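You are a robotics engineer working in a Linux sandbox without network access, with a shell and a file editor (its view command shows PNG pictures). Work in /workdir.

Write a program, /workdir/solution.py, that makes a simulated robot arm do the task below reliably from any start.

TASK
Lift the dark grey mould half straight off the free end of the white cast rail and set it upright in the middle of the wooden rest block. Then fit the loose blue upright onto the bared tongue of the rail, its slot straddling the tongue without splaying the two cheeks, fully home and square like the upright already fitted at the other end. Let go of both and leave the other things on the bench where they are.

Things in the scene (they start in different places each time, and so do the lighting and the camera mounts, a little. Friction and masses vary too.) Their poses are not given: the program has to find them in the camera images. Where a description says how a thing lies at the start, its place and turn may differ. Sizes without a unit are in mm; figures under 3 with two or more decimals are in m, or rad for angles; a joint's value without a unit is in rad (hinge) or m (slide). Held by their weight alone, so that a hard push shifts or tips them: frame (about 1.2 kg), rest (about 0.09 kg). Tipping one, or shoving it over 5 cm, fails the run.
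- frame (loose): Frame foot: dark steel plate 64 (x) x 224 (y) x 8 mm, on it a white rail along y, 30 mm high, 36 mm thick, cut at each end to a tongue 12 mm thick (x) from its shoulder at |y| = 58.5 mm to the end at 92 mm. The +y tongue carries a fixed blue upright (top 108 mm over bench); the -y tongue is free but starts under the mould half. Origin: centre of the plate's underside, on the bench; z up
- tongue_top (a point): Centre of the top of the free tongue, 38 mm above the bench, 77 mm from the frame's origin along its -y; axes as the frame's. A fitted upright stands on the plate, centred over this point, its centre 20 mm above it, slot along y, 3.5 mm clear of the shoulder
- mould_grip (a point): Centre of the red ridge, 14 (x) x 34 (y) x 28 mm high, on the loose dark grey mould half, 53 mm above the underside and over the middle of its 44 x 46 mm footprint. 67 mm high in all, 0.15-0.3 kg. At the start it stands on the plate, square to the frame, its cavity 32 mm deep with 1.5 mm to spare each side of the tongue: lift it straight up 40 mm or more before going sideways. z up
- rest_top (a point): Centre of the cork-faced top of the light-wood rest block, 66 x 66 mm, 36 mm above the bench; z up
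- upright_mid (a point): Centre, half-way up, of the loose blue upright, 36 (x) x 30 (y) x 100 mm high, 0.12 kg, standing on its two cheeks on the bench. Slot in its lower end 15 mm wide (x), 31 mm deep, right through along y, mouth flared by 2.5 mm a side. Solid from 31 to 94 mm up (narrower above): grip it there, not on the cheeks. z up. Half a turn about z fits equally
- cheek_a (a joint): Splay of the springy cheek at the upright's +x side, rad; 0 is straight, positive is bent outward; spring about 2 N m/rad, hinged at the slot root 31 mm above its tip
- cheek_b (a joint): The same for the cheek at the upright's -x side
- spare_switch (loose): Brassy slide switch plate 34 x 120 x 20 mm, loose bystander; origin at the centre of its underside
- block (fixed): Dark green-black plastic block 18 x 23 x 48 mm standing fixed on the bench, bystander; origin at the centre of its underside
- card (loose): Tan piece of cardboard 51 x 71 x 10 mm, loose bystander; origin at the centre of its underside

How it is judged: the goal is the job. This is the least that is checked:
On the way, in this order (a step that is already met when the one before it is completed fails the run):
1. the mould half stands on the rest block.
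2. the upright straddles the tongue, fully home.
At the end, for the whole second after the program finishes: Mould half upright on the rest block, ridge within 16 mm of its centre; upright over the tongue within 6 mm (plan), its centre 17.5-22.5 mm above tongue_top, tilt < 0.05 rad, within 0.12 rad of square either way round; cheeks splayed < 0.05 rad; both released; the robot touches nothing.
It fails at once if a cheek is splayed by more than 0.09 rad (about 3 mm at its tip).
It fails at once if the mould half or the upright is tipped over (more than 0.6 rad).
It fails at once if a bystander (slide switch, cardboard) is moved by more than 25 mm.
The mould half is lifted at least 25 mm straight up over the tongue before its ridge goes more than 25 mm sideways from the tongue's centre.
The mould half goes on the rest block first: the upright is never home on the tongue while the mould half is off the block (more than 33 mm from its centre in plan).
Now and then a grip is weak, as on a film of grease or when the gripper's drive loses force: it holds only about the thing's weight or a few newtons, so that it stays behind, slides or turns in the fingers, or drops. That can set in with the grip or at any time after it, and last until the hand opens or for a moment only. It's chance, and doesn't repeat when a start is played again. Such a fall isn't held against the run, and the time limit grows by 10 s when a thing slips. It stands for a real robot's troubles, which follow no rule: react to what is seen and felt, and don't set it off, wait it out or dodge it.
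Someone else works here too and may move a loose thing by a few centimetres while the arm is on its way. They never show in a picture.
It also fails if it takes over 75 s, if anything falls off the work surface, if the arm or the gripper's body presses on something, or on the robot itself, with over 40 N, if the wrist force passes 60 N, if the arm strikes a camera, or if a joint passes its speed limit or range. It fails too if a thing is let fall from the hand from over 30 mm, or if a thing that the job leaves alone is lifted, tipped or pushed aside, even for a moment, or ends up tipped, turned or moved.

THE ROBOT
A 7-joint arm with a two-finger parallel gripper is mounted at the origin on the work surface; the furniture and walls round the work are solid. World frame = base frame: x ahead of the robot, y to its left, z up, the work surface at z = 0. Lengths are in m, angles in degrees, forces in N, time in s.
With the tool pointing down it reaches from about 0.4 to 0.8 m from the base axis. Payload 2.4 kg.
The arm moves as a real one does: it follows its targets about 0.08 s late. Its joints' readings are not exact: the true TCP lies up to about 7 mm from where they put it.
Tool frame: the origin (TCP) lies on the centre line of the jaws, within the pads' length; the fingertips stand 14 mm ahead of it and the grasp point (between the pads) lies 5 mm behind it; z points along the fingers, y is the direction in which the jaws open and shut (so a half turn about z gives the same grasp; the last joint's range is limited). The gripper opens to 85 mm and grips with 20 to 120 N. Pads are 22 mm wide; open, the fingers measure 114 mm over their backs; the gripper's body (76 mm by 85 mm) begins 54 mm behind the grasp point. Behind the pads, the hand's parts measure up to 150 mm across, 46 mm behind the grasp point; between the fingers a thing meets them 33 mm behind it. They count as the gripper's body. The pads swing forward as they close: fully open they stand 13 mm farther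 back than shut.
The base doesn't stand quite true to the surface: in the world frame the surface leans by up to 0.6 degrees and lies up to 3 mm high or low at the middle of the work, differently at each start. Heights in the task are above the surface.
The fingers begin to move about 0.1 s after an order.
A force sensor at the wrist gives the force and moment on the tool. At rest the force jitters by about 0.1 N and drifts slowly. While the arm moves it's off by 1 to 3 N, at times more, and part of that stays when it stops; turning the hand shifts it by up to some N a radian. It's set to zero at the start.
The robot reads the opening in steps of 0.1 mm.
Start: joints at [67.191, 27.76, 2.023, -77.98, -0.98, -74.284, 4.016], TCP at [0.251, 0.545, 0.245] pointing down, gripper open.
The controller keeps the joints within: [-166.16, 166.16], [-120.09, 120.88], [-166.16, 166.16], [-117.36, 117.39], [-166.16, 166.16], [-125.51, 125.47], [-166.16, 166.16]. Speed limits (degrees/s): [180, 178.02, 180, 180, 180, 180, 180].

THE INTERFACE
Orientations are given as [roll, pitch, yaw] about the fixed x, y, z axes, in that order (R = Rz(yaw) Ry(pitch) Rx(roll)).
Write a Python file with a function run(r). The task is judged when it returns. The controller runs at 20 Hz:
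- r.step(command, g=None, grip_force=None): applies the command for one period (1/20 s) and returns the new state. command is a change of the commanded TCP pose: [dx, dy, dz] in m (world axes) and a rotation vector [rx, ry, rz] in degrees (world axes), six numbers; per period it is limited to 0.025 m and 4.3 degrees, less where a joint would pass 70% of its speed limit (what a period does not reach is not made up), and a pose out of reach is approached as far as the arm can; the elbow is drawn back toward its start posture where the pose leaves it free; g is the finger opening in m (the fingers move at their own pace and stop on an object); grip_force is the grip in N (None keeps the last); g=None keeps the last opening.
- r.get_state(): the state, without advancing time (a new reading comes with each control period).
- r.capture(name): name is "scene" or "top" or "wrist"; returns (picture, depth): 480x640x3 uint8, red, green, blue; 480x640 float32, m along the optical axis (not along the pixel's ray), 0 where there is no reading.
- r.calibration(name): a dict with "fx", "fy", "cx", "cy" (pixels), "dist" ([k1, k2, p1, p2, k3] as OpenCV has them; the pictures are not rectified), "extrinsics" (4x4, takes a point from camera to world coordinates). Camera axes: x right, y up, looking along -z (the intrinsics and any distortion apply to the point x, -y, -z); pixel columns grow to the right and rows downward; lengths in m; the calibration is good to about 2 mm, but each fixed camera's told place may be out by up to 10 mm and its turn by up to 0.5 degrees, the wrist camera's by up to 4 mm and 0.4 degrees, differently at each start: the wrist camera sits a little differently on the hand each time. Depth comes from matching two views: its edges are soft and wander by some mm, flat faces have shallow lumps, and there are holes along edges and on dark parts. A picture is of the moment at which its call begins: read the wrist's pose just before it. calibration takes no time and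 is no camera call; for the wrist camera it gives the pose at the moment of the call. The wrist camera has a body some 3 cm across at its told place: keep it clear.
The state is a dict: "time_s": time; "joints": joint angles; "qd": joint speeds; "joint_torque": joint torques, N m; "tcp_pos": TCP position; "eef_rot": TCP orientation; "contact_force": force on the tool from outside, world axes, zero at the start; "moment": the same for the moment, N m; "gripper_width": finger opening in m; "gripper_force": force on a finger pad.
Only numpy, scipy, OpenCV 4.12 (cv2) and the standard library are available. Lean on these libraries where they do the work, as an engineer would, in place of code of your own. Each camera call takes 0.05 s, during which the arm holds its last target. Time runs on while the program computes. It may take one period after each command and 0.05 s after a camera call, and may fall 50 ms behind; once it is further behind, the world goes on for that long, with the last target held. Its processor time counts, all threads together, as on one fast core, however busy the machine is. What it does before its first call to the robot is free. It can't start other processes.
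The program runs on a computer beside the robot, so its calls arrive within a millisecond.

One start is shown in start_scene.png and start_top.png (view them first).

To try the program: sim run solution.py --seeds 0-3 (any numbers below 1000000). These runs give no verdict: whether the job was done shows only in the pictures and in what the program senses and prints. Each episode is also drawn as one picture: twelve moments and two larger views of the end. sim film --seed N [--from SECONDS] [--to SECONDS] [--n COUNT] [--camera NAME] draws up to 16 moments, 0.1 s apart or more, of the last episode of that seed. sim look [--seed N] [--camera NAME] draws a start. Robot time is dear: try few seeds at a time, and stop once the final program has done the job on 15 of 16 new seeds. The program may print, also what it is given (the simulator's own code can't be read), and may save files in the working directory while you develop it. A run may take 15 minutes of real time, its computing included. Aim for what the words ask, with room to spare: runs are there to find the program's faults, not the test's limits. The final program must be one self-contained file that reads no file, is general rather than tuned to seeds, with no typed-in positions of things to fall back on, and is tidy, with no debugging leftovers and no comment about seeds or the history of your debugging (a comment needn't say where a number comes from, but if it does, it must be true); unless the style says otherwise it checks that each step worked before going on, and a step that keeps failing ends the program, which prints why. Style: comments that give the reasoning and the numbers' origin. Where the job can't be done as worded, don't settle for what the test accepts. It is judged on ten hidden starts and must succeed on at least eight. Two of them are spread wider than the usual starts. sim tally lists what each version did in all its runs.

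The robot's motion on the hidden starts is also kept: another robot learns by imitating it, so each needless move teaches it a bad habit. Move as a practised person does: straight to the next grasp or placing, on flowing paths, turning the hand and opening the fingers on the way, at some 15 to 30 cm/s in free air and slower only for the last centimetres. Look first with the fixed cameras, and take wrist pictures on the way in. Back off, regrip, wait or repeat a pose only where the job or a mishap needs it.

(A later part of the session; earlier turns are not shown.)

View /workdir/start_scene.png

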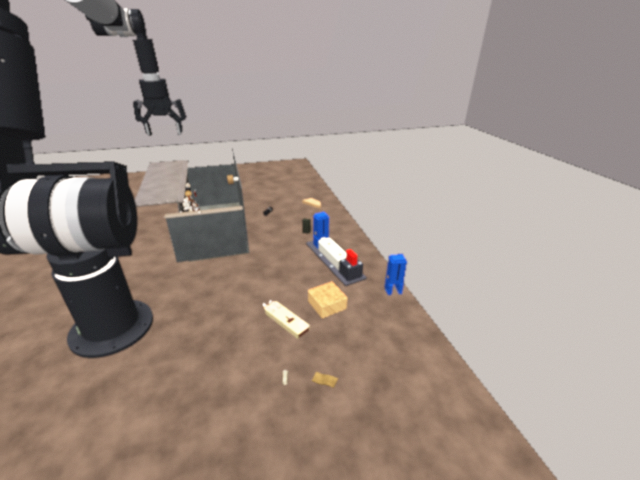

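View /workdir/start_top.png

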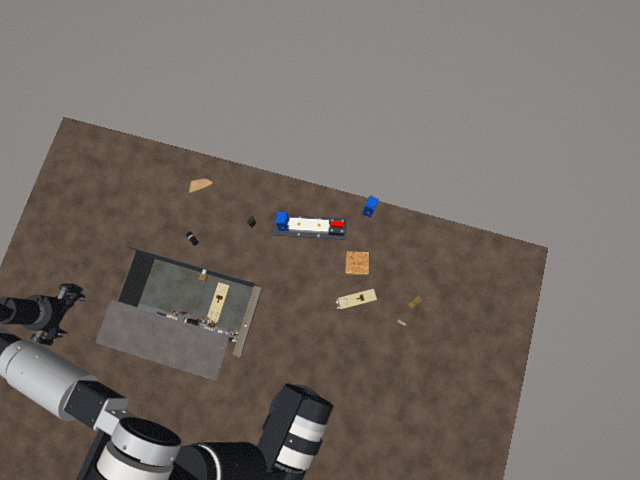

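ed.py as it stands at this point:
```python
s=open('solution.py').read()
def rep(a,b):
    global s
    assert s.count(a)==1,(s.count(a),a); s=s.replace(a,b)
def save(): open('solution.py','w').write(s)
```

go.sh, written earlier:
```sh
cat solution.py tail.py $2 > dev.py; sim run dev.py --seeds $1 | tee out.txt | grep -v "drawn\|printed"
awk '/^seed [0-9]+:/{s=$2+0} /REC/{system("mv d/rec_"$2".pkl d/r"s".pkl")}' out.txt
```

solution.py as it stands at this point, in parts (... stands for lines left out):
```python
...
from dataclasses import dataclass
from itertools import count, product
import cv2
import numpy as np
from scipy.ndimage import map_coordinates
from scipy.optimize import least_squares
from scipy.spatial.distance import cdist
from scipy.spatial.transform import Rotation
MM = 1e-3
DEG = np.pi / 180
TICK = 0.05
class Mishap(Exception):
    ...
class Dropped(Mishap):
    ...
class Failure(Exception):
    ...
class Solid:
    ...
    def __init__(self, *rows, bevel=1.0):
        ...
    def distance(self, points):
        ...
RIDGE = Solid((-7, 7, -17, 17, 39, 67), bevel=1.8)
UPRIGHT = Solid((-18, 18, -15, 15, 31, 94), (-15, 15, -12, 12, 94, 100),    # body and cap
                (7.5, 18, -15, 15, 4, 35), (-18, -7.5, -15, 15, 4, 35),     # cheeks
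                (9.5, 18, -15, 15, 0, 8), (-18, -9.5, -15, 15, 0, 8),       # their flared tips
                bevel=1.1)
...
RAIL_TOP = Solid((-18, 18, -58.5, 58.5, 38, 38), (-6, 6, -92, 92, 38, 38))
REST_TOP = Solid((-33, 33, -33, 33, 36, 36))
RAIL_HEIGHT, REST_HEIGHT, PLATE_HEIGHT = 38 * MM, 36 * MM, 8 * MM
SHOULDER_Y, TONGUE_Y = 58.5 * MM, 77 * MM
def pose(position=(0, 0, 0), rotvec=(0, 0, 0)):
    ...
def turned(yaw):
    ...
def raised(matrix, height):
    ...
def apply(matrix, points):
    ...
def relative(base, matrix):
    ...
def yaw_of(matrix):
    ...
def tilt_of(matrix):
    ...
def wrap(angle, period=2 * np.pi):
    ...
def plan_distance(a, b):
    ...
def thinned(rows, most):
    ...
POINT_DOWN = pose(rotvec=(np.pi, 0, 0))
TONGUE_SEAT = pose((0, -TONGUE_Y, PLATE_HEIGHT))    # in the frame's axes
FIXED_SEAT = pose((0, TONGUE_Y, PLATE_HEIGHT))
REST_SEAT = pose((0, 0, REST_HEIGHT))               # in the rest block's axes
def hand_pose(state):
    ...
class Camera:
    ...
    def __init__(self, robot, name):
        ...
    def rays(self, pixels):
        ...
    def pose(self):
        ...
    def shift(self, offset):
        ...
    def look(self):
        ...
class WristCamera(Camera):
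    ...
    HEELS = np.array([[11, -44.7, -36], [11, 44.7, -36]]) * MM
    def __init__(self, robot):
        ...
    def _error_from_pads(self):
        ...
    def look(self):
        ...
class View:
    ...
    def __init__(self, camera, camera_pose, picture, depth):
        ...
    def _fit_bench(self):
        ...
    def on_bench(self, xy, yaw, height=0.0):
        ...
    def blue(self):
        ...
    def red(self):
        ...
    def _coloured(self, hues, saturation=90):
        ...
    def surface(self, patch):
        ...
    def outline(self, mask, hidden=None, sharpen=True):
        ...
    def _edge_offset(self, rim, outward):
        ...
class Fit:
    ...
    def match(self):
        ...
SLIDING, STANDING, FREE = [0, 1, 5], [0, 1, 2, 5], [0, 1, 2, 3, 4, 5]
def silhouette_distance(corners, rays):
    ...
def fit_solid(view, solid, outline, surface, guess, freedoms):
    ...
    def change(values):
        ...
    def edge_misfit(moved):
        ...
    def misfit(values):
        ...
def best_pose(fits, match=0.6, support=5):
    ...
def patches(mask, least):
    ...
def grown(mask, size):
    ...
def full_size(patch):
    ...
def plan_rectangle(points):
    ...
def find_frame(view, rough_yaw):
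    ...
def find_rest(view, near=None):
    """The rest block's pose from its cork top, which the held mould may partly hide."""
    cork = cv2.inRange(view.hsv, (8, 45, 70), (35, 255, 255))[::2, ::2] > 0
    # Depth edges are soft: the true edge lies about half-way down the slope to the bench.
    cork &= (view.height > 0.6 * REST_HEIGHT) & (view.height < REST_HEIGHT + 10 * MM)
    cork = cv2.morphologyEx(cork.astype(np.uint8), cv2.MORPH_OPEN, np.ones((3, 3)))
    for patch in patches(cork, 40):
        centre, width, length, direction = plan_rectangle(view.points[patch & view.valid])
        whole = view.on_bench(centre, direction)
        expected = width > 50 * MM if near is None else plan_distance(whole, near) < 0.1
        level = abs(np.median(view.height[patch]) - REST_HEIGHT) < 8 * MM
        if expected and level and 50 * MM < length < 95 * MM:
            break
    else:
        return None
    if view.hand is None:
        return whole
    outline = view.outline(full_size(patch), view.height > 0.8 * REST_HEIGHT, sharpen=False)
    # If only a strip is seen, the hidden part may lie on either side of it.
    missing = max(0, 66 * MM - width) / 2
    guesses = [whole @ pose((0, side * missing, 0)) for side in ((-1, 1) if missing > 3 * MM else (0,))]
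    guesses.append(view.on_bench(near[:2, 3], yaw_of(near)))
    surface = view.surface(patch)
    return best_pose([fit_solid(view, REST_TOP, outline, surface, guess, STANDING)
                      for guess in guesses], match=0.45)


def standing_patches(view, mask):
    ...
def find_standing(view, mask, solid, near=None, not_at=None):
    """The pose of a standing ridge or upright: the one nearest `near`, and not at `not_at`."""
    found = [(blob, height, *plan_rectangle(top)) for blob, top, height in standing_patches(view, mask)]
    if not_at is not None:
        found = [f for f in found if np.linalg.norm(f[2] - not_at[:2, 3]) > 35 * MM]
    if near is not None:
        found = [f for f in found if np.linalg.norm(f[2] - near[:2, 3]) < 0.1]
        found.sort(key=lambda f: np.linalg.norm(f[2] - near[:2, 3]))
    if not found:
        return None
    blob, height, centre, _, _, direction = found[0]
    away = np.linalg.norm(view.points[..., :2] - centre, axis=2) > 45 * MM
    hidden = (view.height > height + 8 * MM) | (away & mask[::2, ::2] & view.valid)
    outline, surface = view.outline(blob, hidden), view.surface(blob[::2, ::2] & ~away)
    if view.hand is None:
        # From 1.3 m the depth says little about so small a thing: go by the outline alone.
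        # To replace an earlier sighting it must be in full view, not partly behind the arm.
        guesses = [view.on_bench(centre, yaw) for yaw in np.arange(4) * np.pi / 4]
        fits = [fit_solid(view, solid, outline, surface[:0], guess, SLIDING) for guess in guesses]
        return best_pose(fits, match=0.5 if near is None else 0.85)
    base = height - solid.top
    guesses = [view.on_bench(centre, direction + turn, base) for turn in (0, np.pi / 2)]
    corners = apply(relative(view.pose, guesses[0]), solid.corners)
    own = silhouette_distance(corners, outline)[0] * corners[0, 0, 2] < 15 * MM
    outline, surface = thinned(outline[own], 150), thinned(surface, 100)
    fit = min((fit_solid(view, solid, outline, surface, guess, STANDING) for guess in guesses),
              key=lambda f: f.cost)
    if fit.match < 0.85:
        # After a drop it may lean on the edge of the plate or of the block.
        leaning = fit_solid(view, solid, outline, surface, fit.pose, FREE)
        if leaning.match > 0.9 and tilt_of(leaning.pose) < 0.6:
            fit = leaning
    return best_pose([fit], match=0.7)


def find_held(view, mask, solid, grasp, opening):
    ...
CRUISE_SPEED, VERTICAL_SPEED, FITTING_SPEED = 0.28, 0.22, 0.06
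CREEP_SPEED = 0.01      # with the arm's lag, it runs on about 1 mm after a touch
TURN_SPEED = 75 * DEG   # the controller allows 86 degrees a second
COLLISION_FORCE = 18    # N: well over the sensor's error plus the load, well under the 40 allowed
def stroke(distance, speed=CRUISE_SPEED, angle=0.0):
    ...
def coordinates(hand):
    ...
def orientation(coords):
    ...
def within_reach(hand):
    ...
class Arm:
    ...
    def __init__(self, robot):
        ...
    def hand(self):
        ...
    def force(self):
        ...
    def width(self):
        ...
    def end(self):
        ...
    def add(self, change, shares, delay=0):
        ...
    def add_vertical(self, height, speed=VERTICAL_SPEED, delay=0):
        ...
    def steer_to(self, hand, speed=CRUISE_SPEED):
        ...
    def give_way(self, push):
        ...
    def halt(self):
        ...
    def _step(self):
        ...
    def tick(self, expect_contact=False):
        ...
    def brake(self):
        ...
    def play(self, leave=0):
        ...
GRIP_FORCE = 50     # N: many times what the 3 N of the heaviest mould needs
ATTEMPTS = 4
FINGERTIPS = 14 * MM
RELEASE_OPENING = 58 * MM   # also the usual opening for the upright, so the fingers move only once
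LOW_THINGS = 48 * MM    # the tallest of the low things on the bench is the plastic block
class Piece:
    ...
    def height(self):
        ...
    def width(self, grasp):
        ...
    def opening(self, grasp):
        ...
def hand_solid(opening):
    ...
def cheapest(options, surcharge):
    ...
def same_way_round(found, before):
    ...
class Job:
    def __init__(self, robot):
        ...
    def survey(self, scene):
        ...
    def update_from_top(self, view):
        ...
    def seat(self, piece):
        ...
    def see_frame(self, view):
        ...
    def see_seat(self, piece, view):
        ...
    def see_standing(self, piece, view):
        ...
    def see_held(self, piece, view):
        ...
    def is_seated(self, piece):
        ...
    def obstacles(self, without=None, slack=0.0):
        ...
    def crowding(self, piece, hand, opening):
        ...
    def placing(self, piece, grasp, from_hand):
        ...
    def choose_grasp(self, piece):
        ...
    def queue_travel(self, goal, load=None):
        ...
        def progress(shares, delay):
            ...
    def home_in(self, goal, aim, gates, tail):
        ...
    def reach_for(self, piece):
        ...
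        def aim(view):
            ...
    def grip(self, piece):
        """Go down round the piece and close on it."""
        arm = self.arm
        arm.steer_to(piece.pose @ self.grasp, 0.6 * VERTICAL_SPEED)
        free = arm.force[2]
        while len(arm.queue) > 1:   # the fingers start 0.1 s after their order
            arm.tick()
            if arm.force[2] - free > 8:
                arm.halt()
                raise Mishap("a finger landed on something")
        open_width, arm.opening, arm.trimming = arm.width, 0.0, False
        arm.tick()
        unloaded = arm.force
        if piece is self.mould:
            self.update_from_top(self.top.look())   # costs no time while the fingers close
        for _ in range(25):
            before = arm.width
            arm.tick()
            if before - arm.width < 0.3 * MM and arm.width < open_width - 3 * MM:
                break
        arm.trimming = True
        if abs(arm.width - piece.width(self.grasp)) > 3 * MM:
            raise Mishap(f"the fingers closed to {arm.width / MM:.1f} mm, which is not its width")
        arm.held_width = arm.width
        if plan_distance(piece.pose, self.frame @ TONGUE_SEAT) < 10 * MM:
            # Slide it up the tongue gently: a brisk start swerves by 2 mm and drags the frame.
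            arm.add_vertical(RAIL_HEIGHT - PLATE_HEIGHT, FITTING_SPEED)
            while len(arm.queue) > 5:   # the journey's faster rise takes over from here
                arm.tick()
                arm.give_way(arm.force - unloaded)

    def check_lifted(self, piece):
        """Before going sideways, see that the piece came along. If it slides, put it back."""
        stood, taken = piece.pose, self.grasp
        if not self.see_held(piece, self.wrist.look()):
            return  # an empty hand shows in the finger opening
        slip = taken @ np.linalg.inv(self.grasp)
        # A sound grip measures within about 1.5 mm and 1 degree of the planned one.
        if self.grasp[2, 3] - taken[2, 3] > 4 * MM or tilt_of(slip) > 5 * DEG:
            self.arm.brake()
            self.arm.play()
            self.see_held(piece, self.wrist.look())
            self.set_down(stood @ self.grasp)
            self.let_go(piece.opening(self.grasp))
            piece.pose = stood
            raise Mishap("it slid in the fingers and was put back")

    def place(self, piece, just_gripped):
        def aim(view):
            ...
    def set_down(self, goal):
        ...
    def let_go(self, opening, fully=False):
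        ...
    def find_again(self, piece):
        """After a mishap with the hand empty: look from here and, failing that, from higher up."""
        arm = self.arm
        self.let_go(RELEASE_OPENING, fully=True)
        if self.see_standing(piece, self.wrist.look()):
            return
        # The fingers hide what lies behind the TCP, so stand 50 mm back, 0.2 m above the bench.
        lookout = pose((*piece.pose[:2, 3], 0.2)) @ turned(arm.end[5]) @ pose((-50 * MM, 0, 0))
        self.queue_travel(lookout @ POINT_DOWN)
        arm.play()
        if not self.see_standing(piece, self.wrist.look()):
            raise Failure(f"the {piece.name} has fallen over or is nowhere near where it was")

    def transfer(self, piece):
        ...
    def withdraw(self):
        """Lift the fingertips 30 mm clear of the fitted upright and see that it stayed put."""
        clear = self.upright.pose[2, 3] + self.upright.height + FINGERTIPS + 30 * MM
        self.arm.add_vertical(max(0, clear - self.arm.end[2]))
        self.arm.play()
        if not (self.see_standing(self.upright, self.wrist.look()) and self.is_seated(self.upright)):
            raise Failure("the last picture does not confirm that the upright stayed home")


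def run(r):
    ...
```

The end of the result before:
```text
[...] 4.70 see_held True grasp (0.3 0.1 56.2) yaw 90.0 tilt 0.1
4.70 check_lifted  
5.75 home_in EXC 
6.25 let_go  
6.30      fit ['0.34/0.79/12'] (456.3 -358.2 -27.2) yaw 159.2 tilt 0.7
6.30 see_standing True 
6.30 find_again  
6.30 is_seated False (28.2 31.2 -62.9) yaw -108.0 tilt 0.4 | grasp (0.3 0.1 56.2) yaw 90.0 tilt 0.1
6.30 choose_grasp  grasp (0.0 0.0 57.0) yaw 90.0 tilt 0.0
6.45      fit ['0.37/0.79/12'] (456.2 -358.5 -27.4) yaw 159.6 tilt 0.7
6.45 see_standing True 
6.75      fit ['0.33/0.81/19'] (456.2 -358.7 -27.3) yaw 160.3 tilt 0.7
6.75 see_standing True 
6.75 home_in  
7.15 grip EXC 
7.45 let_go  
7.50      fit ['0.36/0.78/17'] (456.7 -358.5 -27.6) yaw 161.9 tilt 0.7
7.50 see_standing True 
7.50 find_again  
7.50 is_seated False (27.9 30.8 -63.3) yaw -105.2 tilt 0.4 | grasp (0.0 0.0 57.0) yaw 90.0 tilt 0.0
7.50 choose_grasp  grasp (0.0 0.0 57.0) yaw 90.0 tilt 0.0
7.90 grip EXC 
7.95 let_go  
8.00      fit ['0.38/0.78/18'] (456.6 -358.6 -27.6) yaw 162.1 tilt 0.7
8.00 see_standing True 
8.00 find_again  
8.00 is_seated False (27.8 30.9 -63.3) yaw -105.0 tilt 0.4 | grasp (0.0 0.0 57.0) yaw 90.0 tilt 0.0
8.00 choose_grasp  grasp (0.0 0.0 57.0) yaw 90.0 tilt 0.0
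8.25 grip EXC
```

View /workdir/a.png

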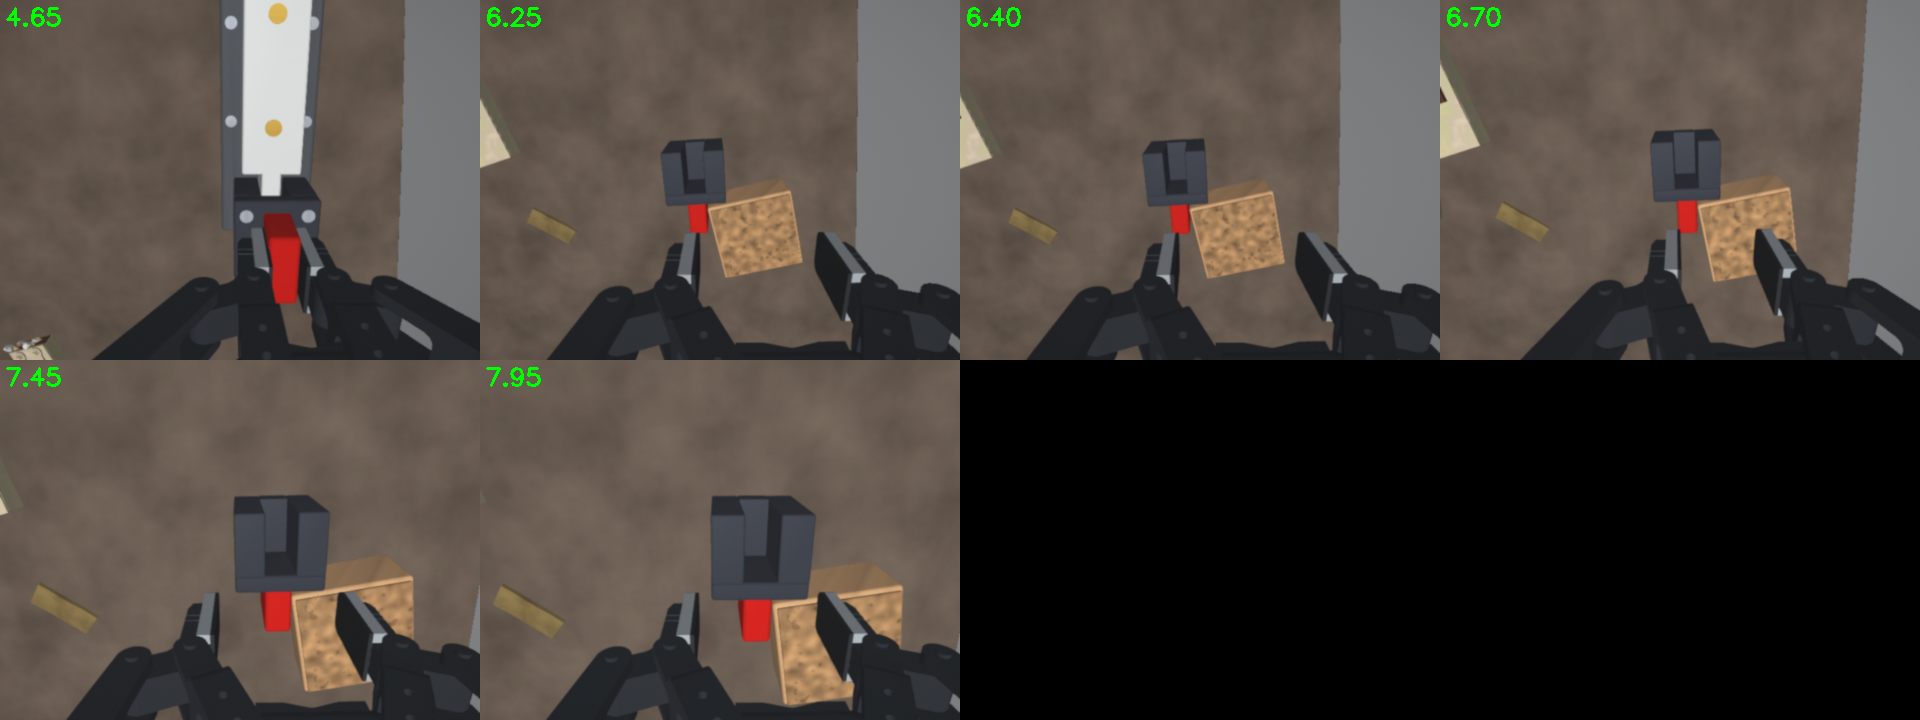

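```bash
cd /workdir; python3 - <<'E'
from ed import *
rep('''    base = height - solid.top
''','''    base = height - solid.top
    if base < -8 * MM:
        return None     # too low to be standing: it lies on its side
''')
rep('''            if arm.force[2] - free > 8:
                arm.halt()
                raise Mishap("a finger landed on something")''','''            if np.linalg.norm(arm.force - free) > 8:
                arm.halt()
                arm.add_vertical(20 * MM)
                arm.play()
                raise Mishap("a finger landed on something")''')
rep('''        free = arm.force[2]
        while len(arm.queue) > 1:   # the fingers start 0.1 s after their order
            arm.tick()''','''        arm.opening, free = piece.opening(self.grasp), arm.force
        while len(arm.queue) > 1:   # the fingers start 0.1 s after their order
            arm.tick(expect_contact=True)''')
rep('''            self.arm.play()
            self.see_held(piece, self.wrist.look())
            self.set_down(stood @ self.grasp)
''','''            if piece.pose[2, 3] - stood[2, 3] > 3 * MM:
                self.arm.play()
                self.see_held(piece, self.wrist.look())
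                self.set_down(stood @ self.grasp)
''')
rep("it slid in the fingers and was put back","it slid in the fingers as it was lifted")
rep('''        self.let_go(RELEASE_OPENING, fully=True)
''','''        self.let_go(RELEASE_OPENING, fully=True)
        arm.play()
''')
rep('''    guesses = [whole @ pose((0, side * missing, 0)) for side in ((-1, 1) if missing > 3 * MM else (0,))]
''','''    shifts = (-missing, missing) if missing > 3 * MM else (0,)
    guesses = [whole @ pose((0, shift, 0)) for shift in shifts]
''')
save()
E
bash go.sh 100-105
```

```text
seed 100: stopped at 2.00 s: the force at the wrist passed 60 N (2.0 s)
  peaks (forces smoothed over 0.04 s; joint_speed as a share of its limit): {'wrist_N': 68.67, 'joint_speed': 0.24}
seed 101: ran (15.61 s, 0.06 s of it while the program computed)
  peaks (forces smoothed over 0.04 s; joint_speed as a share of its limit): {'wrist_N': 8.6, 'joint_speed': 0.23}
    mould half (0.4 0.5 0.5) yaw -13.3 tilt 0.0 | grasp (0.0 0.4 57.0) yaw 90.0 tilt 0.6
    upright (0.2 -0.7 0.1) yaw 180.0 tilt 0.6 | grasp (0.3 0.1 75.5) yaw -90.0 tilt 0.7
    upright (0.2 0.3 -0.0) yaw -179.5 tilt 0.0 | grasp (0.3 0.1 75.5) yaw -90.0 tilt 0.7
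    Done: the mould half is on the rest block and the upright is home.
    REC 92003507 t=14.25
seed 102: ran (14.88 s, 0.08 s of it while the program computed)
  peaks (forces smoothed over 0.04 s; joint_speed as a share of its limit): {'wrist_N': 12.17, 'joint_speed': 0.51}; upsets: ['rest was moved 26 mm at 2.5 s']
    mould half (-1.2 0.2 0.3) yaw -99.9 tilt 0.3 | grasp (-0.1 0.5 56.6) yaw 90.0 tilt 0.2
    upright (0.9 0.5 -0.1) yaw 0.1 tilt 0.3 | grasp (0.6 0.0 75.6) yaw 0.0 tilt 0.1
    upright (0.5 -0.0 0.1) yaw -0.5 tilt 0.0 | grasp (0.6 0.0 75.6) yaw 0.0 tilt 0.1
    Done: the mould half is on the rest block and the upright is home.
    REC 82727895 t=13.50
seed 103: ran (15.35 s, 0.05 s of it while the program computed)
  peaks (forces smoothed over 0.04 s; joint_speed as a share of its limit): {'wrist_N': 11.17, 'joint_speed': 0.26}; upsets: ['rest was moved 18 mm at 2.5 s']
    mould half (-0.1 -0.3 0.9) yaw -98.0 tilt 0.4 | grasp (-0.1 -0.0 55.4) yaw 90.0 tilt 0.2
    upright (0.1 -0.2 0.8) yaw 180.0 tilt 0.1 | grasp (-0.2 -0.0 73.4) yaw -90.0 tilt 0.6
    upright (0.3 0.0 0.3) yaw -179.1 tilt 0.0 | grasp (-0.2 -0.0 73.4) yaw -90.0 tilt 0.6
    Done: the mould half is on the rest block and the upright is home.
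    REC 85952438 t=14.00
seed 104: ran (15.31 s, 0.06 s of it while the program computed)
  peaks (forces smoothed over 0.04 s; joint_speed as a share of its limit): {'wrist_N': 11.44, 'joint_speed': 0.37}
    mould half (-0.1 -0.1 0.3) yaw -19.9 tilt 0.1 | grasp (0.0 0.8 56.5) yaw 90.0 tilt 0.6
    upright (0.2 -0.6 0.1) yaw 180.0 tilt 0.5 | grasp (0.1 0.3 75.5) yaw -90.0 tilt 0.7
    upright (0.6 0.5 0.1) yaw -179.6 tilt 0.0 | grasp (0.1 0.3 75.5) yaw -90.0 tilt 0.7
    Done: the mould half is on the rest block and the upright is home.
    REC 87201521 t=13.95
seed 105: ran (14.91 s, 0.11 s of it while the program computed)
  peaks (forces smoothed over 0.04 s; joint_speed as a share of its limit): {'wrist_N': 11.35, 'joint_speed': 0.26}; upsets: ['rest was moved 29 mm at 2.7 s']
    mould half (-0.3 -0.6 0.7) yaw -107.8 tilt 0.2 | grasp (-0.1 -0.2 56.1) yaw 90.0 tilt 0.2
    upright (0.3 -0.0 0.7) yaw 180.0 tilt 0.2 | grasp (0.0 0.0 75.7) yaw -90.0 tilt 0.1
    upright (0.5 0.0 0.5) yaw 179.9 tilt 0.0 | grasp (0.0 0.0 75.7) yaw -90.0 tilt 0.1
    Done: the mould half is on the rest block and the upright is home.
    REC 86061602 t=13.55
6 run
```

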